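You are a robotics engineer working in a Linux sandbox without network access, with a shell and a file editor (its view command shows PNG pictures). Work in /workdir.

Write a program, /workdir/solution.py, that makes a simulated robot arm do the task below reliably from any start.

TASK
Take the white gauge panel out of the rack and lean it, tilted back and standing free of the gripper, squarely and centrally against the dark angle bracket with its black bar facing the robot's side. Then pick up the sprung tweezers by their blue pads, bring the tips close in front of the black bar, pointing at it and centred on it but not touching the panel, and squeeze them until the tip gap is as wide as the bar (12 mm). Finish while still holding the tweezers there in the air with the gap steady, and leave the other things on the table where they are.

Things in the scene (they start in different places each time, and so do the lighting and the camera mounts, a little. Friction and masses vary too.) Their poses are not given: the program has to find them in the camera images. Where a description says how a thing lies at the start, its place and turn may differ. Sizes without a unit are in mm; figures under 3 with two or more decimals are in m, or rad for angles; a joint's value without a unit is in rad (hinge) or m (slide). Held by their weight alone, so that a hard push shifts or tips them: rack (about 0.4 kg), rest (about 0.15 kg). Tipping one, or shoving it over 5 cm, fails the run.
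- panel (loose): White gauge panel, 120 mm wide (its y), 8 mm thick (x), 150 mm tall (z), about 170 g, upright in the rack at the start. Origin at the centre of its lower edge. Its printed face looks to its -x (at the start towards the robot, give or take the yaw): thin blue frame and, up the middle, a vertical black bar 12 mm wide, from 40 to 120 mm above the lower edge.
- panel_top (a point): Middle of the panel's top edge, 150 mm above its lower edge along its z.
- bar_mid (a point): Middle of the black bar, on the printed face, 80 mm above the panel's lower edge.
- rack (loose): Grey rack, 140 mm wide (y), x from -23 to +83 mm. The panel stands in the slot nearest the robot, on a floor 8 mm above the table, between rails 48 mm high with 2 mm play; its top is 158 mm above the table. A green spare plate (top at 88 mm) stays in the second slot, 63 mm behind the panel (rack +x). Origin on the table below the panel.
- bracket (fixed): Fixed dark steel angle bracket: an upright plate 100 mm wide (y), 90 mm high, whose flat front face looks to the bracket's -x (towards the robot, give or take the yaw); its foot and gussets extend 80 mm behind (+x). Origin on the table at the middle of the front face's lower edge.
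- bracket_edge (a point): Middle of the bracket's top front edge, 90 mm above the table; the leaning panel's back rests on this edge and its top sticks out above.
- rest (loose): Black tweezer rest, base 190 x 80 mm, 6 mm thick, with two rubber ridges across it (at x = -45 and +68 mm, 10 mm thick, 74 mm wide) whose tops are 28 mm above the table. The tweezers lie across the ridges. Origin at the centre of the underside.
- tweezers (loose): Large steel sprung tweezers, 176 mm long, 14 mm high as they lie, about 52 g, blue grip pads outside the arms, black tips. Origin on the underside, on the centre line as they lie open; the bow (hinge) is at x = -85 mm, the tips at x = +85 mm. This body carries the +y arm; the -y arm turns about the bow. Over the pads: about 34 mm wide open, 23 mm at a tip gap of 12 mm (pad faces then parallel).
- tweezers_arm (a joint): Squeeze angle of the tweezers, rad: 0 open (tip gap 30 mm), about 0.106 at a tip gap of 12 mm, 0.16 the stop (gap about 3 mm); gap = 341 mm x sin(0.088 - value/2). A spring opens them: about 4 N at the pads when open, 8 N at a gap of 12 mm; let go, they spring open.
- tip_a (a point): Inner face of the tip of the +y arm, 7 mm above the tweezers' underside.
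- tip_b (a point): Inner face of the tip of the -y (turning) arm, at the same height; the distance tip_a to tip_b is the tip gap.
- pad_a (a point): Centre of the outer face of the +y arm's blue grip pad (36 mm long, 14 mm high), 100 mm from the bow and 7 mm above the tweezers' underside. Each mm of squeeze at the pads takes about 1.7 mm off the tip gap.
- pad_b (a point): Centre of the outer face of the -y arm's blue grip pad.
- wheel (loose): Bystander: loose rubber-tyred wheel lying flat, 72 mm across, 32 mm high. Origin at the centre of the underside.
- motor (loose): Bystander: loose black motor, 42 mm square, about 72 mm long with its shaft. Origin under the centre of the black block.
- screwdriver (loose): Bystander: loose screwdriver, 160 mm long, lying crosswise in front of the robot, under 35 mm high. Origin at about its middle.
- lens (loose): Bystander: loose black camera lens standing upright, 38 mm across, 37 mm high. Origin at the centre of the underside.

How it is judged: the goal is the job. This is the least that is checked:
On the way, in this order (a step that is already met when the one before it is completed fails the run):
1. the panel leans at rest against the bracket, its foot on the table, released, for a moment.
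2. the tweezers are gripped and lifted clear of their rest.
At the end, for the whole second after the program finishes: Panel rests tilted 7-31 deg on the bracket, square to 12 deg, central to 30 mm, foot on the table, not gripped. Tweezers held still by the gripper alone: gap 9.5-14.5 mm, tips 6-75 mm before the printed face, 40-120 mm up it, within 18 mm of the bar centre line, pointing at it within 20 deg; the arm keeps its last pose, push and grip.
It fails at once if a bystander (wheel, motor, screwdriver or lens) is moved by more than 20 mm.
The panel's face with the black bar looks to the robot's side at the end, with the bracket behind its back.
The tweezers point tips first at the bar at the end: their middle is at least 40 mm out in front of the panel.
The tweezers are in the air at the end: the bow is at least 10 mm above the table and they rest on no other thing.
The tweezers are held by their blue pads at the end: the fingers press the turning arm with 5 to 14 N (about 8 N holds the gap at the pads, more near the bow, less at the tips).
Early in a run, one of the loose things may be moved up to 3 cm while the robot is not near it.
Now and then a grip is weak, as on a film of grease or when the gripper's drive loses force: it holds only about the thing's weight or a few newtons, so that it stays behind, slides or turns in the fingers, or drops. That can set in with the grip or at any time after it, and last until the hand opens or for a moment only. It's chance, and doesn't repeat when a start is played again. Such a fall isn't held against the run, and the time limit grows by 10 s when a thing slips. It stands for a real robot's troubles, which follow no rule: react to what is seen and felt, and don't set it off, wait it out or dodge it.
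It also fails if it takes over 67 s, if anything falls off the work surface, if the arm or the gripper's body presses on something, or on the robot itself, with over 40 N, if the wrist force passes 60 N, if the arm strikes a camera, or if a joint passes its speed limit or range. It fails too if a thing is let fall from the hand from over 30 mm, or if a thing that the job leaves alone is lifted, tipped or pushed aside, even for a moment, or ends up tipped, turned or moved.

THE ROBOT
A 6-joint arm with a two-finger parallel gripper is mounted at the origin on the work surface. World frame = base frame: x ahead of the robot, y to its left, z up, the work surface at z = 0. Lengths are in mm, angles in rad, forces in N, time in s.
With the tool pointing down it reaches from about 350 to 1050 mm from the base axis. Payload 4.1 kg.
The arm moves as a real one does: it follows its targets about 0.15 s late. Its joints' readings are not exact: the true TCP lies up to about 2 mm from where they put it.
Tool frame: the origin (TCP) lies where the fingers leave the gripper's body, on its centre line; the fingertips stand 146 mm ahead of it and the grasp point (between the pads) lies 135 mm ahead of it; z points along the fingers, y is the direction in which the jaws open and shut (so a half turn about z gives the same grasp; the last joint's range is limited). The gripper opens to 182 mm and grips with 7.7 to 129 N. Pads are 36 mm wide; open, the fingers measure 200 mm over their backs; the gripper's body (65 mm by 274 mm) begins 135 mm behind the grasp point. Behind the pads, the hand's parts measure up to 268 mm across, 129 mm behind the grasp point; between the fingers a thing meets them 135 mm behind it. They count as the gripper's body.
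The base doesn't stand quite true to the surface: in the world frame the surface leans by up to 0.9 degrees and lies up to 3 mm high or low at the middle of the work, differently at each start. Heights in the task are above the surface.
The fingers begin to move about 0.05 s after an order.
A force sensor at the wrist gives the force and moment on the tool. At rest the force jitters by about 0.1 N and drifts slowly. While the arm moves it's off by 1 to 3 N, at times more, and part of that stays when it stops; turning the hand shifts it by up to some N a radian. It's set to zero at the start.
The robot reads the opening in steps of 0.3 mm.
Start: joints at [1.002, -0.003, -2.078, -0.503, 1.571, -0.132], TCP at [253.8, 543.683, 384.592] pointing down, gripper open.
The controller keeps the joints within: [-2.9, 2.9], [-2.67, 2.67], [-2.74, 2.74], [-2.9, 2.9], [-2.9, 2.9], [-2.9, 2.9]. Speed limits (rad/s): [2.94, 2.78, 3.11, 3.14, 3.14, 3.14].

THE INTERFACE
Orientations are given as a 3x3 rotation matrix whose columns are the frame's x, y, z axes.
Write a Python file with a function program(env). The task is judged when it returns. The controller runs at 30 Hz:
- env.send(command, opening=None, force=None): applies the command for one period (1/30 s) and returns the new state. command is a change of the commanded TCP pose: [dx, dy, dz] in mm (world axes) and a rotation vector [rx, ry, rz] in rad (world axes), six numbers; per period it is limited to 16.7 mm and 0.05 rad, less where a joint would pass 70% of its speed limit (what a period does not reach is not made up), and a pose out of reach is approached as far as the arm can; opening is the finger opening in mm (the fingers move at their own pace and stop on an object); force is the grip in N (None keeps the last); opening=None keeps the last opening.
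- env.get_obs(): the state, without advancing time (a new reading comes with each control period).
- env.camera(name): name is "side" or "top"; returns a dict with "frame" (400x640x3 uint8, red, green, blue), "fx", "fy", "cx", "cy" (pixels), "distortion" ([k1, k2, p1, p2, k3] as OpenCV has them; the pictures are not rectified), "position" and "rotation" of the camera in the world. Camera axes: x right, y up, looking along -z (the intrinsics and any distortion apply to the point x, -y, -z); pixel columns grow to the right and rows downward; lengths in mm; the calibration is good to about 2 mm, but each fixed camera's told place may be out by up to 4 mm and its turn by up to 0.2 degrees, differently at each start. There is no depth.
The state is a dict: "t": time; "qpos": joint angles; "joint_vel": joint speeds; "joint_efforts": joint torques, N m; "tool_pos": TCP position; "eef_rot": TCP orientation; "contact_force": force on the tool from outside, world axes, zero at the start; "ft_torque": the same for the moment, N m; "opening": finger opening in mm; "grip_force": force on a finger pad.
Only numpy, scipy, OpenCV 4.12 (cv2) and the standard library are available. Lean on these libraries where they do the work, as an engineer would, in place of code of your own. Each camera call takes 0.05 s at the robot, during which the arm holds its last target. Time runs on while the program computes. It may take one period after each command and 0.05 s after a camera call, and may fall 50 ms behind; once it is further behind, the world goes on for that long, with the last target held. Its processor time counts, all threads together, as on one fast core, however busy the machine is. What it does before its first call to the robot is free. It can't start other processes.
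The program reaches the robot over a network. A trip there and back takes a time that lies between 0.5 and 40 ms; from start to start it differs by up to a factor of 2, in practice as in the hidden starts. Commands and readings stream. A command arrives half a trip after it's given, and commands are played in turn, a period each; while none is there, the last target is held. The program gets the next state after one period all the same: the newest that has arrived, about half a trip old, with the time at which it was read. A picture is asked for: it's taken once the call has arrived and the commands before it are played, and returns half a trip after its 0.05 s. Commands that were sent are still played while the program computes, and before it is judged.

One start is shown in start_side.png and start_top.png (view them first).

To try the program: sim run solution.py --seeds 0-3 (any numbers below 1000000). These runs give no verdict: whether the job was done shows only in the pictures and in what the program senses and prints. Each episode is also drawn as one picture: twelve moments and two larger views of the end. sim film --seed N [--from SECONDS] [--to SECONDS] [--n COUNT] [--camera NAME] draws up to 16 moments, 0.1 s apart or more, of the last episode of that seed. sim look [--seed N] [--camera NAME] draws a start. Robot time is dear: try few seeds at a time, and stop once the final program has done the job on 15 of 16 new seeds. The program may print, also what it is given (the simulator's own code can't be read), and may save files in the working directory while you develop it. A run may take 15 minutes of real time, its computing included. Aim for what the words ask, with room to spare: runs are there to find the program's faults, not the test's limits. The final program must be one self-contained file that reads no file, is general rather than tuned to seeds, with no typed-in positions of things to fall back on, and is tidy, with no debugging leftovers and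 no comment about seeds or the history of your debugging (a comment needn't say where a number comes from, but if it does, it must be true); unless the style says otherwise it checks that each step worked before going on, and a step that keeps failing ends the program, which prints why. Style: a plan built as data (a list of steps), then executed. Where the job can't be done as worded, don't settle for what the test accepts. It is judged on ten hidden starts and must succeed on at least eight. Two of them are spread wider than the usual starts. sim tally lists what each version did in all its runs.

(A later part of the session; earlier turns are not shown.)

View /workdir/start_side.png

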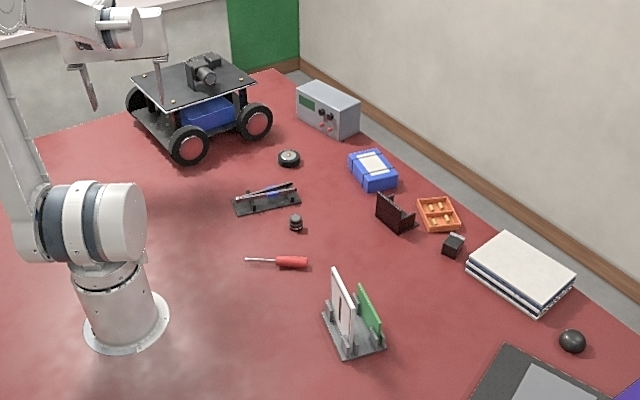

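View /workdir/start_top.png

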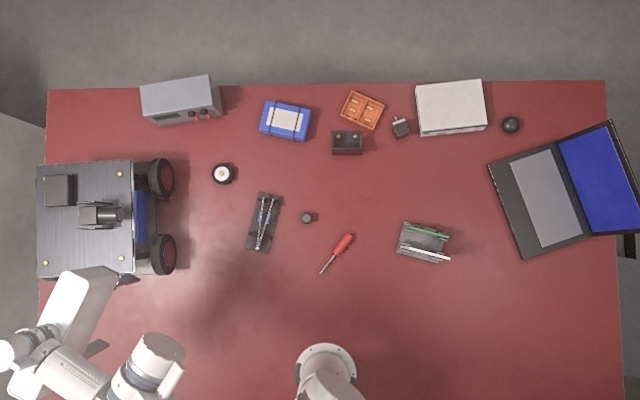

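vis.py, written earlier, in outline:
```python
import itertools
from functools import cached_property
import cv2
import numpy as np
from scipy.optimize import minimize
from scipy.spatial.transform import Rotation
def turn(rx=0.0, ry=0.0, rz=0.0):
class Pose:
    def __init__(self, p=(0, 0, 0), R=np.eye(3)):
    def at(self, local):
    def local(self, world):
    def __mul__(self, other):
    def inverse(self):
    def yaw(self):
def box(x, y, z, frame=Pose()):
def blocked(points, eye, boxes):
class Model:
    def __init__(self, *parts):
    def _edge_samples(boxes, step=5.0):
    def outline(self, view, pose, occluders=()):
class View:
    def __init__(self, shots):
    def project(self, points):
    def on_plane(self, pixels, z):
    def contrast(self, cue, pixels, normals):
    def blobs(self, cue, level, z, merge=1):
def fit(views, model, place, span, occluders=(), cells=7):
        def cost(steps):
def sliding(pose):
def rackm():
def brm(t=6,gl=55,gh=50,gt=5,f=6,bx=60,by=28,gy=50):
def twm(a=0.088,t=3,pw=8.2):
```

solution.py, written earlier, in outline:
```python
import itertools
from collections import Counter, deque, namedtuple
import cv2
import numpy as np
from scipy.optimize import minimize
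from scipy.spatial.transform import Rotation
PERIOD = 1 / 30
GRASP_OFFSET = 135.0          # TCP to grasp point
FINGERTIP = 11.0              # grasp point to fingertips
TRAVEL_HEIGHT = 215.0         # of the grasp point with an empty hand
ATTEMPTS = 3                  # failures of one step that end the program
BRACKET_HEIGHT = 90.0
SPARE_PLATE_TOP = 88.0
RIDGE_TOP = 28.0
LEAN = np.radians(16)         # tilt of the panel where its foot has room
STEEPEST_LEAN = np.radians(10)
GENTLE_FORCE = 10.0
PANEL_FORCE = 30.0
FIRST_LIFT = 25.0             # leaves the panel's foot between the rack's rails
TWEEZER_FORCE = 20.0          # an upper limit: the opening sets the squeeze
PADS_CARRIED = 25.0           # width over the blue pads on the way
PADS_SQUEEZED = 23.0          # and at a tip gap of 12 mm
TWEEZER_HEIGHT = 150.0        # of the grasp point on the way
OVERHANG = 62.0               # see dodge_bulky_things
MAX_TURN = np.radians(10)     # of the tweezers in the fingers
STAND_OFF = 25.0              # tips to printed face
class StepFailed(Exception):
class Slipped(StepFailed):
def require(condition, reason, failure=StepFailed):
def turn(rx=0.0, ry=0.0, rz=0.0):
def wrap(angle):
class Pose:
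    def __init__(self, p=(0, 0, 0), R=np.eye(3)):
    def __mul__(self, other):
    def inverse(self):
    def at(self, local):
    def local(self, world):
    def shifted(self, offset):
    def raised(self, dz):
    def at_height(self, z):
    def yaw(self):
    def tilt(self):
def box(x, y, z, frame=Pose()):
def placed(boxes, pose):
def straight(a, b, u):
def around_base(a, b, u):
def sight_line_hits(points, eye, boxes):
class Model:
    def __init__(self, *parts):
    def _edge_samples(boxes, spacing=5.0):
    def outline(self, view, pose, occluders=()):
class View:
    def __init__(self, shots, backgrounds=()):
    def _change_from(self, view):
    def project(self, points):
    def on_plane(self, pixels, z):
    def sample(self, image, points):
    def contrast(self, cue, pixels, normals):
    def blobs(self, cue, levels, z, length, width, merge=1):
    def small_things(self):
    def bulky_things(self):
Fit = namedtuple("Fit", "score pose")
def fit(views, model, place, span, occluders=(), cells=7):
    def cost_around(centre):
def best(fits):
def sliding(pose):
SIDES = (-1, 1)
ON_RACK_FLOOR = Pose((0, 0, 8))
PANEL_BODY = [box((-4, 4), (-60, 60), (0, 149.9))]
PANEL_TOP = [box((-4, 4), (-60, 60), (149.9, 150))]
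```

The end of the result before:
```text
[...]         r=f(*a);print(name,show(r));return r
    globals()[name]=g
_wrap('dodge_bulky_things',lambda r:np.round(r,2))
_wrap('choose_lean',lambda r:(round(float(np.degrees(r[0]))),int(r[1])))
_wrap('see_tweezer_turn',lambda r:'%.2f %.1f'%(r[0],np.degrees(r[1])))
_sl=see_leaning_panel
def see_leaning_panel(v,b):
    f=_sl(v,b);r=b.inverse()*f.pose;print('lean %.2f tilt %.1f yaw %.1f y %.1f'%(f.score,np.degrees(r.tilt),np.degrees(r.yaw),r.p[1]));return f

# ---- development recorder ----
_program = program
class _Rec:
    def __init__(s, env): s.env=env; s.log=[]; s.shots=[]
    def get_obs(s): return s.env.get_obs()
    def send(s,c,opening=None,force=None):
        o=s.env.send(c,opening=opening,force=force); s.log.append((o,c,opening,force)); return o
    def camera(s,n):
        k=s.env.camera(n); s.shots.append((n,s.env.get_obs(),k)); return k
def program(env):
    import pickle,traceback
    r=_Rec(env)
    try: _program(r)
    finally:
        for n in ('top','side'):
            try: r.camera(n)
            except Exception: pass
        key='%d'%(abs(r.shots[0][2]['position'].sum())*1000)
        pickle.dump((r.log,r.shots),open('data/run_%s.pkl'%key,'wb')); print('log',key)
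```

```bash
cd /workdir && sed -n 900,960p solution.py; cp solution.py v21.py; cat > ps.py <<'E'
from solution import *
from vis import draw
import pickle,sys,glob,os
np.set_printoptions(precision=2,suppress=True,linewidth=220)
def load(f):
    L,S=pickle.load(open(f,'rb'))
    V=[[S[i][0],S[i][1],[S[i][2],S[i+1][2]]] for i in range(0,len(S)-2,2)]
    return L,V
def case(f):
    L,V=load(f)
    if [x[0] for x in V[:6]]!=['side','top','side','top','side','side']: return
    b,s=see_bracket(View(V[1][2]),View(V[0][2])); err=s.p-b.p
    def v(i):
        w=View(V[i][2])
        if V[i][0]=='side': w.eye-=err
        return w
    hand=lambda i:Pose(V[i][1]['tool_pos'],V[i][1]['eef_rot'])*Pose((0,0,135))
    t,s=v(3),v(2);r=see_rack(t).pose;rails=placed(RACK_BODY,r)
    p=fit([t],PANEL,sliding(r*ON_RACK_FLOOR),(8,16,.04),rails,cells=9);ps=fit([s],PANEL,sliding(p.pose),(14,14,.03),rails,cells=9)
    return v,hand,rails,p,ps,V
if __name__=='__main__':
  fs=sorted(glob.glob('data/run_*.pkl'),key=os.path.getmtime)[-45:]
  for f in fs:
    try: c=case(f)
    except Exception as e: print(f,e);continue
    if not c: continue
    v,hand,rails,p,ps,V=c
    eye=p.pose.local(v(2).eye)
    out=[]
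    for i,lift in((4,0),(5,25),(5,0),(4,25)):
        w=v(i);hid=rails+placed(gripper_boxes(V[i][1]['opening']),hand(i));e=ps.pose.raised(lift)
        n=fit([w],PANEL,lambda d:e*Pose((d[0],0,d[1])),(8,6),hid,cells=9);d=e.local(n.pose.p)
        out.append('%.2f(%5.1f %5.1f)'%(n.score,d[0],d[2]))
    print(f[9:-4].ljust(6),'ang %3.0f top %.2f side %.2f'%(np.degrees(np.arctan2(-eye[0],abs(eye[1]))),p.score,ps.score),p.pose.local(ps.pose.p)[:2],*out)
E
python3 ps.py
```

```text
    Step(Job.bring_tweezers, on_slip=Job.put_tweezers_back),
    Step(Job.aim_tweezers, on_failure=Job.bring_tweezers, on_slip=Job.put_tweezers_back),
    Step(Job.squeeze_tweezers, on_slip=Job.put_tweezers_back),
]


def program(env):
    job, failures, index = Job(env), Counter(), 0
    actions = [step.action for step in PLAN]
    while index < len(PLAN):
        step = PLAN[index]
        job.robot.watch = None
        try:
            if step.needed is None or step.needed(job):
                step.action(job)
            index += 1
        except StepFailed as failure:
            print(f"{job.robot.state['t']:.1f} s, {step.action.__name__}: {failure}")
            failures[index] += 1
            if failures[index] == ATTEMPTS:
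                print(f"Giving up: {step.action.__name__} failed {ATTEMPTS} times ({failure}).")
                return
            resume = step.on_slip if isinstance(failure, Slipped) else step.on_failure
            index = actions.index(resume or step.action)
    print(f"Done: the panel leans at {np.degrees(job.panel.tilt):.0f} deg, and the tweezers' pads are held "
          f"{job.pad_width:.1f} mm wide with {job.robot.grip:.1f} N.")
37348  ang  53 top 0.54 side 0.48 [1.73 0.99] 0.46( -0.5   0.4) 0.14(  2.6 -15.7) 0.14(  2.7   9.3) 0.21( -0.3  -3.0)
12669  ang  31 top 0.39 side 0.49 [1.43 7.3 ] 0.48( -0.1  -0.3) 0.06(  7.8  -3.7) 0.09( -5.5  -3.7) 0.24(  0.3   4.9)
10069  ang  23 top 0.46 side 0.51 [ 2.93 -4.88] 0.50( -0.0  -0.2) 0.03(  4.3   2.3) 0.05(  4.7   0.5) 0.19( -0.1   6.2)
882    ang  19 top 0.43 side 0.45 [-1.38 -2.05] 0.47( -0.1   0.6) 0.03(  6.1   0.5) 0.02(  5.7   5.7) 0.23( -8.7   3.7)
35521  ang  57 top 0.56 side 0.53 [3.34 2.64] 0.50( -0.0  -0.1) 0.06( 10.9  -0.9) 0.24( 12.5 -10.5) 0.23( -0.2  -4.3)
11511  ang  32 top 0.39 side 0.52 [ 1.85 -0.5 ] 0.51( -0.0  -0.2) 0.06(  5.7  -0.6) 0.05( -8.8  -0.2) 0.27(  0.0   4.5)
77458  ang  36 top 0.43 side 0.43 [-3.27 -3.11] 0.41(  0.0  -0.2) 0.07(  1.7  -3.9) 0.09( 10.4   7.5) 0.29(  0.1  -3.2)
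8699   ang  54 top 0.51 side 0.53 [0.21 2.32] 0.50( -0.2   0.1) 0.45(  1.8  -0.6) 0.30(  1.8   3.1) 0.24( -0.1  -2.4)
17470  ang  25 top 0.40 side 0.47 [-2.09 -4.3 ] 0.47(  0.1  -0.3) 0.36(  6.8  -1.6) 0.23(  6.8  -5.0) 0.17( -0.0   2.4)
13336  ang  27 top 0.40 side 0.45 [ 1.78 -0.1 ] 0.46(  0.2  -0.7) 0.34( -1.2  -1.2) 0.25( -1.1  -5.5) 0.21(  0.1   0.8)
73964  ang  50 top 0.37 side 0.47 [-1.68 -1.73] 0.42( -0.0   0.2) 0.43(  1.0   0.9) 0.24(  0.9   3.3) 0.25( -0.1  -4.5)
52043  ang  25 top 0.55 side 0.40 [-1.93 -3.52] 0.39(  0.0   0.0) 0.29(  0.1  -0.0) 0.17(  0.2  -5.2) 0.21(-10.2  -2.5)
14964  ang  35 top 0.35 side 0.49 [-1.23 -0.58] 0.46(  0.0  -0.6) 0.39(  1.3   0.2) 0.25(  1.2   0.4) 0.27(  0.2  -3.9)
24798  ang  47 top 0.54 side 0.46 [ 1.2  -0.46] 0.48( -0.0   0.0) 0.27(  1.0   0.0) 0.48(  0.9   2.2) 0.26( -0.3  -1.7)
34374  ang  49 top 0.55 side 0.47 [ 0.12 -1.02] 0.42(  0.0  -0.3) 0.43(  1.5  -1.5) 0.26(  1.0   1.2) 0.24(  0.0  -3.3)
34559  ang  54 top 0.38 side 0.47 [ 2.29 -3.7 ] 0.45(  0.0  -0.2) 0.45(  4.6  -0.9) 0.21(  4.5   1.7) 0.22( -0.0  -2.2)
51496  ang  19 top 0.39 side 0.47 [0.6  3.01] 0.49(  0.1  -0.2) 0.30(  0.3   0.8) 0.35(  0.3  25.0) 0.23( -9.0   1.4)
4833   ang  56 top 0.56 side 0.47 [17.76 16.76] 0.42( -0.0  -0.0) 0.33(  2.9  -7.5) 0.15(  3.5  -5.2) 0.24( -0.3  -9.7)
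53306  ang  42 top 0.37 side 0.46 [-2.09 -2.99] 0.46( -0.1  -0.2) 0.42( -7.4   1.0) 0.23( -7.3   3.0) 0.22( -0.0  -1.1)
78174  ang  30 top 0.39 side 0.45 [-1.49 -1.79] 0.45(  0.0  -0.1) 0.34(  0.7  -0.6) 0.21(  0.8  -5.0) 0.17( -0.1  -1.1)
19566  ang  19 top 0.41 side 0.45 [-1.04  2.81] 0.47(  0.2  -0.8) 0.28( -4.4  -6.0) 0.28( -4.4  18.3) 0.24( -8.5   2.9)
```

```bash
cd /workdir && cat > ps2.py <<'E'
from ps import *
ims=[]
for k in '19566 51496 24798 4833 52043 17470 13336 78174 53306 14964 34559 73964 8699 34374'.split():
    v,hand,rails,p,ps,V=case('data/run_%s.pkl'%k)
    w=v(5);hid=rails+placed(gripper_boxes(V[5][1]['opening']),hand(5));e=ps.pose
    zs=np.arange(-4,34,3)
    print(k,'hand rose',(hand(5).p-hand(4).p)[2]+215-130, np.array([fit([w],PANEL,lambda d:e*Pose((d[0],0,z+d[1]*0)),(9,1),hid,cells=13).score for z in zs]))
    r=[]
    for z in (0,12.5,25):
        e=ps.pose.raised(z);top=Pose((0,0,122))
        n=fit([w],PANEL,lambda d:e*top*Pose((d[0],0,d[1]),turn(0,d[2],d[3]))*top.inverse(),(8,6,.03,.03),hid,cells=7 );q=(ps.pose*top).inverse()*n.pose*top
        r.append(n);print('    ',z,'%.2f'%n.score,q.p,np.degrees([q.tilt,q.yaw]))
    if len(ims)<4: ims.append(draw(w,[(PANEL,best(r).pose)],p.pose.at((0,0,90)),5,48))
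cv2.imwrite('pics/z1.png',np.hstack(ims))
E
python3 ps2.py
```

View /workdir/pics/z1.png

```text
19566 hand rose 24.751640365013003 [0.13 0.14 0.13 0.16 0.2  0.23 0.26 0.28 0.27 0.25 0.21 0.19 0.13]
     0 0.31 [-5.5   0.   19.75] [-0.93  1.22]
     12.5 0.27 [-5.5  -0.   21.19] [-0.86  0.79]
     25 0.27 [-5.54  0.   21.58] [-0.89  0.72]
51496 hand rose 24.79586237454123 [0.15 0.14 0.13 0.13 0.13 0.19 0.24 0.27 0.29 0.3  0.31 0.29 0.23]
     0 0.41 [-0.35 -0.   25.92] [-0.83  0.58]
     12.5 0.36 [-0.87 -0.   26.38] [-0.96  0.95]
     25 0.35 [-0.97  0.   26.66] [-0.98  1.02]
24798 hand rose 25.8333407917155 [0.38 0.46 0.48 0.42 0.31 0.18 0.16 0.21 0.27 0.27 0.27 0.25 0.22]
     0 0.48 [ 0.74 -0.    1.98] [-0.32  0.37]
     12.5 0.47 [0.8  0.   2.34] [-0.12  0.41]
     25 0.29 [ 2.34  0.   18.91] [1.32 1.  ]
4833 hand rose 24.469951976657995 [0.14 0.11 0.07 0.09 0.14 0.22 0.29 0.33 0.32 0.29 0.28 0.25 0.2 ]
     0 0.26 [-3.09 -0.   -0.86] [-3.14  5.33]
     12.5 0.41 [-1.74 -0.   20.43] [-1.   4.2]
     25 0.41 [-1.8  -0.   20.51] [-1.05  4.33]
52043 hand rose 25.886125116206642 [0.17 0.15 0.12 0.11 0.1  0.14 0.2  0.23 0.27 0.29 0.28 0.26 0.22]
     0 0.20 [-0.51  0.   -1.41] [-2.11 -1.26]
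     12.5 0.32 [-0.2   0.   25.29] [-0.81 -0.13]
     25 0.32 [-0.6   0.   25.96] [-1.04  0.24]
17470 hand rose 25.98621895763293 [0.23 0.2  0.18 0.16 0.16 0.21 0.26 0.31 0.35 0.36 0.35 0.29 0.18]
     0 0.23 [ 5.85  0.   -4.3 ] [-0.8   1.39]
     12.5 0.38 [ 5.92  0.   24.07] [-0.97  0.93]
     25 0.36 [ 5.93 -0.   24.46] [-0.89  0.78]
13336 hand rose 24.17425656815206 [0.25 0.22 0.18 0.2  0.18 0.19 0.25 0.29 0.33 0.35 0.33 0.29 0.2 ]
     0 0.25 [-2.81  0.    0.81] [-2.55  0.22]
     12.5 0.37 [-1.89 -0.   24.42] [-0.92  0.16]
     25 0.36 [-1.8   0.   24.98] [-0.81 -0.1 ]
78174 hand rose 25.052501189600775 [0.21 0.18 0.13 0.12 0.1  0.13 0.21 0.27 0.3  0.34 0.33 0.26 0.15]
     0 0.22 [ 0.99 -0.   -5.35] [0.37 0.54]
     12.5 0.37 [ 0.35 -0.   24.19] [-0.65  0.65]
     25 0.36 [ 0.44 -0.   24.24] [-0.52  0.52]
53306 hand rose 24.692620940408773 [0.21 0.23 0.23 0.22 0.17 0.13 0.17 0.25 0.33 0.39 0.42 0.35 0.24]
     0 0.25 [-8.21  0.    4.58] [-1.53  0.85]
     12.5 0.45 [-8.2   0.   25.53] [-0.95  0.59]
     25 0.44 [-8.24  0.   25.58] [-0.92  0.58]
14964 hand rose 25.88552233040022 [0.24 0.25 0.23 0.2  0.18 0.17 0.22 0.28 0.32 0.38 0.39 0.33 0.21]
     0 0.28 [-0.71 -0.    4.66] [-2.58 -0.32]
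     12.5 0.42 [ 0.73  0.   24.53] [-0.83  0.03]
     25 0.42 [ 0.9  -0.   24.64] [-0.69 -0.21]
34559 hand rose 25.350682262632887 [0.2  0.21 0.21 0.2  0.18 0.16 0.22 0.24 0.34 0.44 0.41 0.41 0.32]
     0 0.31 [ 3.53  0.   -3.01] [1.25 3.67]
     12.5 0.47 [ 4.2  -0.   19.62] [2.35 3.22]
     25 0.51 [ 1.97  0.   25.35] [-1.01  2.63]
73964 hand rose 25.445443758504666 [0.19 0.22 0.24 0.22 0.16 0.1  0.14 0.23 0.33 0.41 0.44 0.35 0.18]
     0 0.26 [ 0.23 -0.    4.7 ] [-1.41  0.52]
     12.5 0.46 [ 0.1  -0.   26.04] [-1.07  0.09]
     25 0.47 [ 0.12 -0.   25.64] [-1.11  0.3 ]
8699 hand rose 26.02425600015573 [0.23 0.28 0.3  0.28 0.22 0.21 0.27 0.32 0.38 0.44 0.43 0.31 0.18]
     0 0.33 [0.05 0.   5.44] [-2.73  0.57]
     12.5 0.43 [ 3.02  0.   18.64] [1.75 1.59]
     25 0.47 [ 0.61  0.   23.77] [-1.47  1.18]
34374 hand rose 24.761416076578286 [0.22 0.26 0.25 0.2  0.17 0.2  0.25 0.32 0.4  0.43 0.41 0.31 0.13]
     0 0.31 [ 0.09 -0.    3.1 ] [-2.42  1.02]
     12.5 0.47 [ 0.36 -0.   22.35] [-1.1   1.22]
     25 0.48 [ 0.33 -0.   22.2 ] [-1.2   1.38]
```

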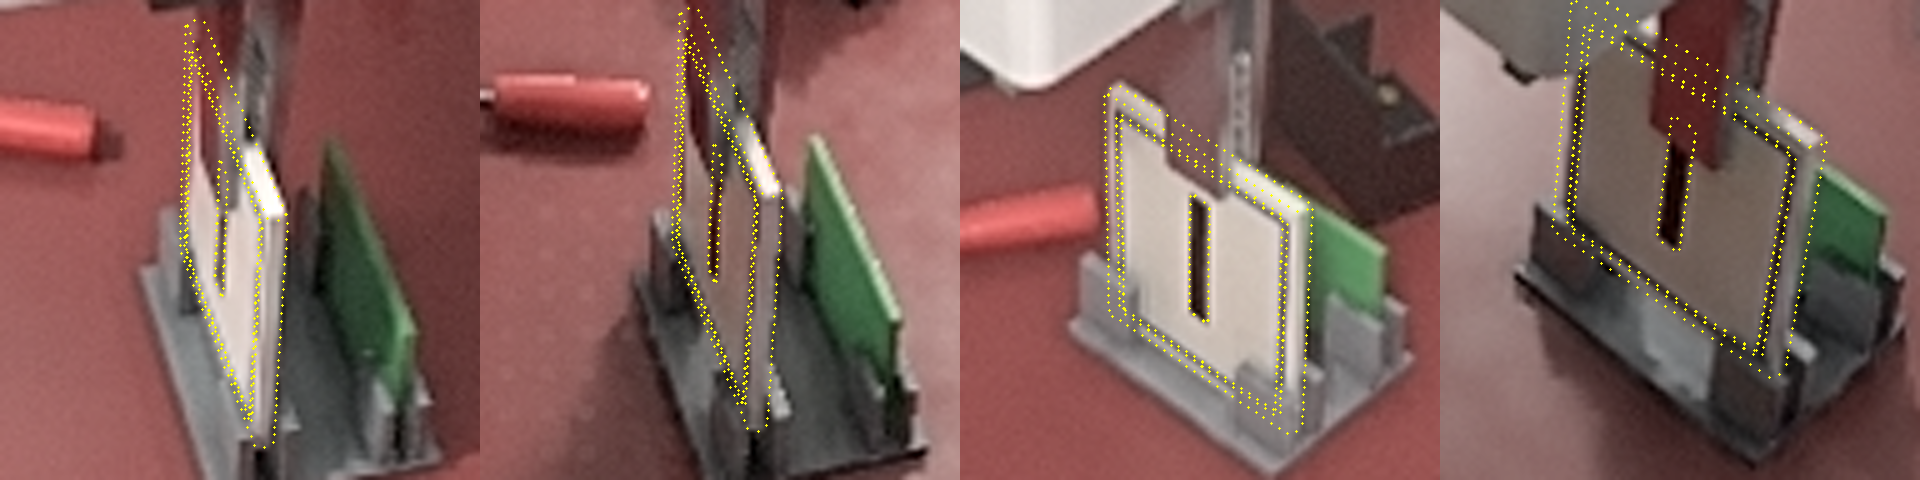

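```bash
cd /workdir && cat > gp.py <<'E'
import pickle,sys,numpy as np
np.set_printoptions(precision=2,suppress=True,linewidth=220)
for k in sys.argv[1:]:
    L,S=pickle.load(open('data/run_%s.pkl'%k,'rb'))
    i=next(i for i,l in enumerate(L) if l[2]==28 and L[i-1][2] is None)
    R=np.array(L[i][0]['eef_rot']);F0=np.mean([l[0]['contact_force'] for l in L[i-4:i]],0);M0=np.mean([l[0]['ft_torque'] for l in L[i-4:i]],0);p0=L[i][0]['tool_pos']
    print(k)
    for o,c,w,f in L[i-8:i+48]:
        print('%.2f'%o['t'],(o['tool_pos']-p0)@R,'F',(o['contact_force']-F0)@R,'M',(o['ft_torque']-M0)@R,'%.1f %.1f'%(o['opening'],o['grip_force']),w and round(w,1))
E
python3 gp.py 53306 19566 17470
```

```text
53306
5.92 [-0.53  0.96  1.21] F [-0.03 -0.15 -0.67] M [-0.01  0.02  0.01] 30.8 0.0 None
5.96 [-0.57  1.02  1.26] F [ 0.04 -0.19 -0.25] M [ 0.    0.01 -0.01] 29.2 0.0 None
5.99 [-0.6   1.07  1.31] F [ 0.32 -0.17 -0.13] M [0.01 0.01 0.  ] 28.5 0.0 None
6.03 [-0.62  1.11  1.35] F [ 0.5  -0.29 -0.42] M [0.01 0.   0.  ] 28.2 0.0 None
6.06 [-0.61  1.09  1.34] F [-0.02  0.27  0.35] M [-0.03 -0.02 -0.  ] 28.2 0.0 None
6.09 [-0.5   0.89  1.1 ] F [-0.    0.03  0.16] M [-0.   -0.01 -0.01] 28.2 0.0 None
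6.12 [-0.32  0.58  0.72] F [ 0.02 -0.06 -0.25] M [0.01 0.01 0.  ] 27.9 0.0 None
6.16 [-0.15  0.27  0.34] F [-0.   -0.23 -0.26] M [0.01 0.02 0.01] 27.9 0.0 None
6.19 [0. 0. 0.] F [ 0.04 -0.51 -0.1 ] M [ 0.01  0.03 -0.  ] 27.9 0.0 28.0
6.22 [ 0.11 -0.2  -0.26] F [ 0.03 -0.16 -0.23] M [0.03 0.02 0.01] 27.9 0.0 27.0
6.26 [ 0.18 -0.33 -0.44] F [-0.04 -0.   -0.14] M [0.02 0.03 0.01] 27.9 0.0 26.0
6.29 [ 0.23 -0.41 -0.55] F [-0.23  0.02 -0.5 ] M [0.   0.03 0.01] 27.2 0.0 25.0
6.33 [ 0.25 -0.46 -0.61] F [ 0.02 -0.21 -0.36] M [-0.    0.03  0.01] 26.6 0.0 24.0
6.36 [ 0.26 -0.48 -0.65] F [-0.13  0.02 -0.49] M [-0.    0.02  0.01] 25.6 0.0 23.0
6.39 [ 0.28 -0.5  -0.68] F [-0.16  0.02 -0.59] M [-0.01  0.03  0.  ] 24.6 0.0 22.0
6.42 [ 0.28 -0.51 -0.7 ] F [-0.01 -0.13 -0.44] M [0.   0.02 0.01] 23.6 0.0 21.0
6.46 [ 0.29 -0.52 -0.71] F [-0.01 -0.16 -0.61] M [-0.    0.03  0.01] 22.6 0.0 20.0
6.49 [ 0.3  -0.54 -0.73] F [-0.26 -0.15 -0.51] M [0.03 0.03 0.01] 21.6 0.1 19.0
6.53 [ 0.31 -0.56 -0.76] F [-0.18 -0.16 -0.56] M [-0.01  0.03  0.01] 20.7 0.0 18.0
6.56 [ 0.32 -0.58 -0.78] F [ 0.03 -0.4  -0.75] M [0.04 0.   0.01] 19.7 0.0 17.0
6.59 [ 0.33 -0.6  -0.81] F [-0.18 -0.01 -0.62] M [0.   0.02 0.01] 18.7 0.0 16.0
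6.62 [ 0.34 -0.61 -0.83] F [ 0.19 -0.26 -0.23] M [0.1  0.03 0.02] 17.7 0.2 15.0
6.66 [ 0.35 -0.63 -0.84] F [-0.27 -0.2  -0.77] M [-0.01  0.03 -0.  ] 16.7 0.0 14.0
6.69 [ 0.37 -0.63 -0.86] F [-0.63 -0.51 -0.33] M [ 0.03 -0.06  0.01] 15.7 0.0 13.0
6.72 [ 0.59 -0.55 -0.86] F [-0.2  -0.16 -0.63] M [-0.01  0.02  0.  ] 14.8 0.0 12.0
6.76 [ 0.83 -0.46 -0.87] F [ 0.18  0.23 -0.49] M [-0.01  0.04  0.01] 13.8 0.0 11.0
6.79 [ 1.02 -0.4  -0.88] F [-0.05 -0.07 -0.25] M [-0.    0.03  0.01] 12.8 0.0 10.0
6.83 [ 1.15 -0.35 -0.88] F [-0.19 -0.22 -0.53] M [-0.01  0.04  0.01] 11.8 0.0 9.0
6.86 [ 1.23 -0.32 -0.89] F [-0.17 -0.08 -0.35] M [-0.01  0.04  0.02] 10.8 0.0 8.0
6.89 [ 1.27 -0.33 -0.9 ] F [ 0.13 -0.96  0.55] M [0.63 0.03 0.02] 9.8 6.2 7.0
6.92 [ 1.3  -0.36 -0.94] F [-0.14 -2.04  0.76] M [0.85 0.02 0.  ] 9.2 9.8 6.0
6.96 [ 1.32 -0.41 -1.  ] F [ 0.14 -3.08  1.52] M [0.93 0.03 0.  ] 8.2 9.9 5.0
6.99 [ 1.33 -0.41 -1.01] F [-0.56 -0.84 -1.32] M [ 0.36 -0.03  0.01] 7.9 29.9 0
7.03 [ 1.34 -0.42 -1.02] F [-0.28 -1.28 -0.15] M [ 0.42 -0.03  0.  ] 7.9 29.8 None
7.06 [ 1.34 -0.41 -1.01] F [-0.4  -1.13 -0.55] M [ 0.39 -0.03  0.  ] 7.9 29.8 None
7.09 [ 1.34 -0.42 -1.02] F [-0.4  -1.25 -0.45] M [ 0.4  -0.04  0.01] 7.9 29.8 None
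7.12 [ 1.34 -0.42 -1.01] F [-0.51 -1.05 -0.45] M [ 0.4  -0.03 -0.  ] 7.9 29.8 None
7.16 [ 1.34 -0.42 -1.01] F [-0.5  -1.34 -0.51] M [ 0.4  -0.04  0.  ] 7.9 29.8 None
7.19 [ 1.34 -0.42 -1.01] F [-0.55 -1.05 -0.53] M [ 0.4  -0.04  0.  ] 7.9 29.8 None
7.22 [ 1.34 -0.42 -1.01] F [-0.51 -1.26 -0.51] M [ 0.4  -0.03  0.  ] 7.9 29.8 None
7.26 [ 1.34 -0.42 -1.01] F [-0.13 -1.11 -0.78] M [ 0.4  -0.04  0.  ] 7.9 29.8 None
7.29 [ 1.33 -0.42 -1.02] F [-0.35 -1.14 -0.81] M [ 0.4  -0.04  0.01] 7.9 29.8 None
7.33 [ 1.33 -0.38 -1.01] F [ 0.16 -1.7  -1.1 ] M [0.51 0.15 0.  ] 7.9 29.8 None
7.36 [ 1.27 -0.23 -1.03] F [ 2.19 -2.26 -0.19] M [0.75 0.64 0.01] 7.9 29.8 None
7.39 [ 1.15 -0.07 -1.17] F [ 0.13 -1.96  3.12] M [0.78 0.23 0.03] 7.9 29.8 None
7.42 [ 1.08  0.05 -1.58] F [ 0.15 -1.2   2.85] M [0.61 0.1  0.01] 7.9 29.8 None
7.46 [ 1.05  0.09 -2.33] F [ 0.07 -1.84  3.17] M [0.72 0.04 0.01] 7.9 29.8 None
7.49 [ 1.06  0.09 -3.42] F [ 0.02 -2.34  3.44] M [0.71 0.01 0.01] 7.9 29.8 None
7.53 [ 1.08  0.05 -4.81] F [ 0.18 -1.42  3.13] M [ 0.64 -0.    0.  ] 7.9 29.8 None
7.56 [ 1.12 -0.   -6.44] F [ 0.12 -1.53  2.34] M [0.52 0.01 0.01] 7.9 29.8 None
7.59 [ 1.15 -0.05 -8.27] F [ 0.24 -1.44  2.41] M [0.51 0.03 0.01] 7.9 29.9 None
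7.62 [  1.19  -0.11 -10.24] F [ 0.2 -0.7  1.9] M [0.25 0.02 0.01] 7.9 29.9 None
7.66 [  1.23  -0.17 -12.3 ] F [-0.11 -0.15  1.14] M [0.06 0.02 0.  ] 7.9 29.9 None
7.69 [  1.26  -0.21 -14.36] F [ 0.2  -0.3   0.82] M [0.01 0.   0.  ] 7.9 29.9 None
7.72 [  1.29  -0.26 -16.4 ] F [-0.13 -0.78  1.58] M [0.   0.01 0.  ] 7.9 29.9 None
7.76 [  1.33  -0.31 -18.37] F [ 0.34 -0.35  1.36] M [0.   0.01 0.  ] 7.9 29.9 None
19566
6.31 [-0.73  1.56  1.66] F [-0.28 -0.19  0.18] M [-0.   -0.    0.01] 30.8 0.0 None
6.34 [-0.76  1.63  1.73] F [-0.38  0.11 -0.01] M [-0.01 -0.    0.  ] 29.2 0.0 None
6.38 [-0.72  1.55  1.67] F [-0.12  0.03  0.23] M [-0.02 -0.01  0.  ] 28.5 0.0 None
6.41 [-0.6   1.29  1.4 ] F [ 0.43 -0.01  0.49] M [-0.02  0.    0.01] 28.2 0.0 None
6.44 [-0.44  0.95  1.03] F [0.03 0.24 0.23] M [-0.01 -0.   -0.  ] 28.2 0.0 None
6.47 [-0.29  0.62  0.66] F [ 0.33  0.   -0.12] M [ 0.   -0.   -0.01] 28.2 0.0 None
6.51 [-0.16  0.34  0.36] F [-0.24 -0.13 -0.01] M [0.01 0.01 0.01] 27.9 0.0 None
6.54 [-0.06  0.14  0.15] F [-0.13 -0.11 -0.1 ] M [-0.  0.  0.] 27.9 0.0 None
6.58 [0. 0. 0.] F [ 0.38 -0.46  0.2 ] M [-0.  0. -0.] 27.9 0.0 28.0
6.61 [ 0.04 -0.09 -0.09] F [-0.05 -0.12  0.02] M [-0. -0.  0.] 27.9 0.0 27.0
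6.64 [ 0.06 -0.14 -0.14] F [-0.05 -0.11 -0.13] M [-0.02 -0.    0.  ] 27.9 0.0 26.0
6.67 [ 0.08 -0.17 -0.17] F [-0.12 -0.13 -0.12] M [-0.01 -0.01  0.  ] 27.2 0.0 25.0
6.71 [ 0.09 -0.19 -0.19] F [-0.06  0.02 -0.09] M [-0.02 -0.   -0.  ] 26.6 0.0 24.0
6.74 [ 0.1  -0.21 -0.21] F [-0.25 -0.14 -0.02] M [-0.02  0.    0.  ] 25.6 0.0 23.0
6.78 [ 0.11 -0.23 -0.23] F [-0.18  0.14 -0.2 ] M [-0.02  0.    0.  ] 24.6 0.0 22.0
6.81 [ 0.12 -0.25 -0.25] F [-0.22 -0.11 -0.07] M [-0.02 -0.    0.01] 23.6 0.0 21.0
6.84 [ 0.13 -0.27 -0.27] F [-0.21 -0.16 -0.13] M [-0.02 -0.    0.01] 22.6 0.0 20.0
6.88 [ 0.13 -0.29 -0.29] F [ 0.04 -0.01 -0.14] M [-0.02 -0.    0.01] 21.6 0.0 19.0
6.91 [ 0.14 -0.3  -0.31] F [-0.24 -0.21 -0.15] M [-0.03 -0.    0.01] 20.7 0.0 18.0
6.94 [ 0.15 -0.31 -0.35] F [-0.1   0.1   0.18] M [-0.03  0.    0.01] 19.7 0.0 17.0
6.97 [ 0.15 -0.33 -0.48] F [-0.26 -0.32 -0.18] M [-0.03  0.    0.01] 18.7 0.0 16.0
7.01 [ 0.16 -0.35 -0.63] F [-0.21 -0.36 -0.1 ] M [-0.01  0.01  0.01] 17.7 0.0 15.0
7.04 [ 0.17 -0.38 -0.75] F [-0.38 -0.66  0.26] M [ 0.08 -0.01  0.01] 16.7 0.1 14.0
7.08 [ 0.19 -0.4  -0.83] F [-0.73 -0.08  0.38] M [-0.   -0.01  0.01] 15.7 0.0 13.0
7.11 [ 0.19 -0.41 -0.89] F [-0.39 -0.34  0.4 ] M [-0.02 -0.    0.02] 14.8 0.0 12.0
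7.14 [ 0.2  -0.42 -0.91] F [-0.38 -0.11 -0.  ] M [-0.02  0.    0.01] 13.8 0.0 11.0
7.17 [ 0.2  -0.42 -0.92] F [-0.32 -0.24  0.32] M [-0.01  0.    0.01] 12.8 0.0 10.0
7.21 [ 0.2  -0.42 -0.92] F [-0.54 -0.18  0.14] M [-0.02 -0.    0.01] 11.8 0.0 9.0
7.24 [ 0.2  -0.42 -0.92] F [-0.45 -0.    0.17] M [-0.02 -0.    0.01] 10.8 0.0 8.0
7.28 [ 0.2  -0.42 -0.92] F [-0.19 -0.28  0.16] M [0.04 0.   0.01] 9.5 0.1 7.0
7.31 [ 0.19 -0.43 -0.93] F [-0.03 -1.1   0.84] M [ 0.57  0.08 -0.03] 8.9 5.8 6.0
7.34 [ 0.19 -0.42 -0.91] F [-0.23 -0.34  0.64] M [0.26 0.03 0.01] 8.2 10.0 5.0
7.38 [ 0.19 -0.43 -0.93] F [-0.54 -1.72  1.33] M [ 0.57 -0.05 -0.01] 7.9 29.8 0
7.41 [ 0.19 -0.42 -0.92] F [-0.15 -1.22  1.3 ] M [0.39 0.   0.  ] 7.9 29.9 None
7.44 [ 0.19 -0.43 -0.92] F [-0.07 -1.27  0.89] M [0.39 0.   0.  ] 7.9 29.9 None
7.47 [ 0.19 -0.43 -0.92] F [-0.13 -1.49  1.42] M [ 0.39  0.01 -0.  ] 7.9 29.9 None
7.51 [ 0.22 -0.42 -0.92] F [-0.97 -1.28  1.3 ] M [ 0.41 -0.25 -0.01] 7.9 29.9 None
7.54 [ 0.39 -0.39 -0.94] F [-2.92 -1.62 -1.56] M [ 0.43 -0.95 -0.05] 7.9 29.9 None
7.58 [ 0.54 -0.36 -0.96] F [-4.13 -1.89 -3.18] M [ 0.51 -1.45 -0.08] 7.9 29.9 None
7.61 [ 0.63 -0.34 -0.97] F [-4.95 -1.98 -4.26] M [ 0.55 -1.71 -0.08] 7.9 29.9 None
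7.64 [ 0.68 -0.33 -0.97] F [-5.05 -2.23 -4.52] M [ 0.67 -1.75 -0.09] 7.9 29.9 None
7.67 [ 0.69 -0.33 -0.97] F [-5.45 -2.12 -4.7 ] M [ 0.66 -1.84 -0.1 ] 7.9 29.9 None
7.71 [ 0.76 -0.26 -0.99] F [-0.13 -2.51  2.15] M [ 0.8  -0.12 -0.11] 7.9 29.9 None
7.74 [ 0.76 -0.1  -0.99] F [ 0.31 -2.95  2.03] M [0.94 0.11 0.02] 7.9 29.9 None
7.78 [ 0.76  0.07 -1.12] F [ 0.49 -1.82  3.49] M [0.42 0.14 0.01] 7.9 29.9 None
7.81 [ 0.74  0.17 -1.53] F [ 0.22 -1.82  3.48] M [0.53 0.05 0.01] 7.9 29.9 None
7.84 [ 0.72  0.21 -2.26] F [ 0.03 -2.43  4.31] M [0.69 0.03 0.01] 7.9 29.9 None
7.88 [ 0.72  0.2  -3.31] F [ 0.03 -3.27  3.95] M [0.58 0.02 0.01] 7.9 29.9 None
7.91 [ 0.74  0.17 -4.66] F [ 0.16 -2.48  3.24] M [0.45 0.01 0.01] 7.9 29.9 None
7.94 [ 0.77  0.14 -6.25] F [-0.16 -1.44  2.72] M [0.21 0.02 0.01] 7.9 29.9 None
7.97 [ 0.79  0.1  -8.04] F [ 0.46 -0.68  2.05] M [-0.02  0.01 -0.  ] 7.9 29.9 None
8.01 [ 0.82  0.05 -9.98] F [ 0.04 -0.38  2.1 ] M [-0.01  0.02  0.01] 7.9 29.9 None
8.04 [  0.86  -0.02 -12.03] F [ 0.25 -0.31  2.  ] M [-0.02  0.01  0.01] 7.9 29.9 None
8.07 [  0.9   -0.1  -14.13] F [-0.03 -0.13  2.35] M [-0.01  0.01  0.  ] 7.9 29.9 None
8.11 [  0.94  -0.18 -16.2 ] F [-0.19 -0.76  2.08] M [-0.    0.02  0.01] 7.9 29.9 None
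8.14 [  0.98  -0.26 -18.18] F [-0.51 -0.54  1.46] M [-0.01  0.01  0.  ] 7.9 29.9 None
17470
5.86 [-0.05  0.22  0.37] F [ 0.51 -0.24 -0.24] M [ 0.01 -0.   -0.  ] 30.8 0.0 None
5.89 [-0.06  0.29  0.4 ] F [ 0.23 -0.32 -0.32] M [ 0.01 -0.   -0.  ] 29.2 0.0 None
5.92 [-0.08  0.35  0.44] F [ 0.43  0.16 -0.35] M [ 0.02  0.01 -0.  ] 28.5 0.0 None
5.96 [-0.09  0.4   0.48] F [-0.05 -0.07 -0.04] M [ 0.01  0.01 -0.  ] 28.2 0.0 None
5.99 [-0.09  0.44  0.51] F [ 0.02 -0.2  -0.18] M [ 0.02  0.   -0.  ] 28.2 0.0 None
6.03 [-0.1   0.47  0.53] F [-0.09 -0.33 -0.16] M [0.02 0.   0.  ] 28.2 0.0 None
6.06 [-0.11  0.49  0.54] F [0.2  0.19 0.18] M [-0.04 -0.    0.  ] 27.9 0.0 None
6.09 [-0.07  0.31  0.35] F [-0.13  0.34  0.16] M [-0.01  0.    0.  ] 27.9 0.0 None
6.12 [0. 0. 0.] F [-0.01 -0.35 -0.01] M [ 0.01  0.01 -0.  ] 27.9 0.0 28.0
6.16 [ 0.07 -0.34 -0.39] F [-0.24 -0.34 -0.03] M [0.02 0.01 0.  ] 27.9 0.0 27.0
6.19 [ 0.14 -0.64 -0.74] F [ 0.03 -0.14 -0.18] M [0.03 0.01 0.  ] 27.9 0.0 26.0
6.22 [ 0.19 -0.87 -1.  ] F [-0.05 -0.41 -0.15] M [ 0.02  0.   -0.  ] 27.2 0.0 25.0
6.26 [ 0.22 -1.02 -1.18] F [ 0.41 -0.94 -0.13] M [ 0.02  0.   -0.  ] 26.6 0.0 24.0
6.29 [ 0.24 -1.1  -1.29] F [ 0.14 -0.41 -0.02] M [ 0.01  0.   -0.  ] 25.6 0.0 23.0
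6.33 [ 0.25 -1.15 -1.35] F [ 0.23 -0.72  0.17] M [ 0.01 -0.   -0.  ] 24.6 0.0 22.0
6.36 [ 0.25 -1.17 -1.38] F [ 0.37 -0.56  0.43] M [ 0.01  0.   -0.  ] 23.6 0.0 21.0
6.39 [ 0.25 -1.18 -1.39] F [ 0.24 -0.63  0.31] M [ 0.01  0.01 -0.  ] 22.6 0.0 20.0
6.42 [ 0.26 -1.19 -1.39] F [ 0.38 -0.68  0.31] M [0.01 0.   0.  ] 21.6 0.0 19.0
6.46 [ 0.26 -1.2  -1.41] F [ 0.32 -0.4   0.22] M [ 0.01  0.   -0.01] 20.7 0.0 18.0
6.49 [ 0.26 -1.21 -1.41] F [ 0.35 -0.29  0.1 ] M [-0.02  0.01 -0.  ] 19.7 0.0 17.0
6.53 [ 0.26 -1.22 -1.43] F [ 0.41 -0.47  0.34] M [ 0.    0.01 -0.  ] 18.7 0.0 16.0
6.56 [ 0.27 -1.24 -1.45] F [ 0.19 -0.32  0.09] M [-0.1  -0.01 -0.01] 17.7 0.2 15.0
6.59 [ 0.27 -1.25 -1.46] F [ 0.13 -0.38  0.12] M [ 0.   -0.   -0.01] 16.7 0.0 14.0
6.62 [ 0.27 -1.26 -1.47] F [ 0.38 -0.49 -0.03] M [-0.03 -0.    0.  ] 15.7 0.1 13.0
6.66 [ 0.28 -1.28 -1.49] F [ 0.37 -0.46  0.09] M [ 0.01  0.   -0.  ] 14.8 0.0 12.0
6.69 [ 0.28 -1.29 -1.5 ] F [ 0.27 -0.35  0.26] M [ 0. -0.  0.] 13.8 0.0 11.0
6.72 [ 0.28 -1.3  -1.51] F [ 0.05 -0.33  0.28] M [ 0.02 -0.   -0.  ] 12.8 0.0 10.0
6.76 [ 0.28 -1.3  -1.52] F [ 0.2  -0.6   0.44] M [-0.01 -0.   -0.  ] 11.8 0.0 9.0
6.79 [ 0.28 -1.31 -1.52] F [ 0.   -0.51  0.33] M [ 0.01 -0.   -0.01] 10.8 0.0 8.0
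6.83 [ 0.28 -1.31 -1.53] F [ 0.32 -0.43  0.12] M [ 0.01  0.   -0.  ] 9.5 0.0 7.0
6.86 [ 0.29 -1.28 -1.49] F [-0.37  5.51 -4.76] M [-2.37 -0.18 -0.17] 8.9 23.8 6.0
6.89 [ 0.34 -1.22 -1.45] F [ -1.86   6.33 -11.68] M [-2.74 -0.59 -0.15] 8.5 30.0 5.0
6.92 [ 0.51 -1.21 -1.45] F [ -5.18   6.5  -12.48] M [-2.74 -1.52 -0.15] 8.5 30.0 0
6.96 [ 0.66 -1.2  -1.45] F [ -5.5    6.62 -12.56] M [-2.71 -1.65 -0.12] 8.5 30.0 None
6.99 [ 0.74 -1.2  -1.45] F [ -5.97   6.73 -12.99] M [-2.69 -1.86 -0.11] 8.5 30.0 None
7.03 [ 0.79 -1.2  -1.45] F [ -6.26   6.53 -12.66] M [-2.66 -1.85 -0.11] 8.5 30.0 None
7.06 [ 0.8  -1.2  -1.45] F [ -6.29   6.44 -12.97] M [-2.67 -1.91 -0.1 ] 8.5 30.0 None
7.09 [ 0.81 -1.2  -1.46] F [ -6.22   6.62 -12.79] M [-2.68 -1.92 -0.11] 8.5 30.0 None
7.12 [ 0.8  -1.2  -1.45] F [ -6.26   6.55 -12.96] M [-2.67 -1.92 -0.11] 8.5 30.0 None
7.16 [ 0.81 -1.2  -1.45] F [ -6.07   6.93 -12.82] M [-2.68 -1.92 -0.1 ] 8.5 30.0 None
7.19 [ 0.8  -1.19 -1.46] F [ -6.16   6.12 -12.08] M [-2.66 -1.91 -0.11] 8.5 30.0 None
7.22 [ 0.88 -1.14 -1.49] F [-1.92  6.36 -5.39] M [-2.5  -0.75 -0.09] 8.5 29.7 None
7.26 [ 0.88 -1.05 -1.5 ] F [-0.3   4.36 -3.96] M [-1.79 -0.2  -0.08] 8.2 29.7 None
7.29 [ 0.86 -0.9  -1.51] F [ 0.6   3.79 -2.06] M [-1.5   0.07 -0.1 ] 8.2 29.5 None
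7.33 [ 0.78 -0.64 -1.51] F [-0.49  2.3   2.59] M [-0.76 -0.06  0.03] 7.9 29.7 None
7.36 [ 0.74 -0.46 -1.81] F [-0.84  0.45  2.95] M [-0.06 -0.08  0.  ] 7.9 29.9 None
7.39 [ 0.76 -0.5  -2.61] F [-0.    0.25  2.86] M [-0.    0.02  0.01] 7.9 30.0 None
7.42 [ 0.79 -0.61 -3.76] F [0.75 0.77 3.29] M [-0.35  0.01  0.  ] 7.9 29.9 None
7.46 [ 0.8  -0.68 -5.13] F [-0.06  1.16  3.48] M [-0.54 -0.02  0.  ] 7.9 29.9 None
7.49 [ 0.82 -0.73 -6.73] F [-0.19  1.42  3.45] M [-0.66 -0.02  0.  ] 7.9 29.9 None
7.53 [ 0.83 -0.78 -8.53] F [-0.32  0.95  2.87] M [-0.65 -0.02  0.  ] 7.9 29.9 None
7.56 [  0.85  -0.86 -10.52] F [0.   1.23 3.03] M [-0.66 -0.01  0.  ] 7.9 29.9 None
7.59 [  0.88  -0.95 -12.62] F [0.   0.98 2.47] M [-0.63 -0.02  0.  ] 7.9 29.9 None
7.62 [  0.9   -1.05 -14.76] F [0.14 1.41 3.07] M [-0.65 -0.03  0.  ] 7.9 29.9 None
7.66 [  0.92  -1.14 -16.87] F [-0.08  0.65  3.05] M [-0.65 -0.02 -0.  ] 7.9 29.9 None
7.69 [  0.94  -1.23 -18.89] F [0.21 1.62 3.18] M [-0.65 -0.02  0.  ] 7.9 29.9 None
```

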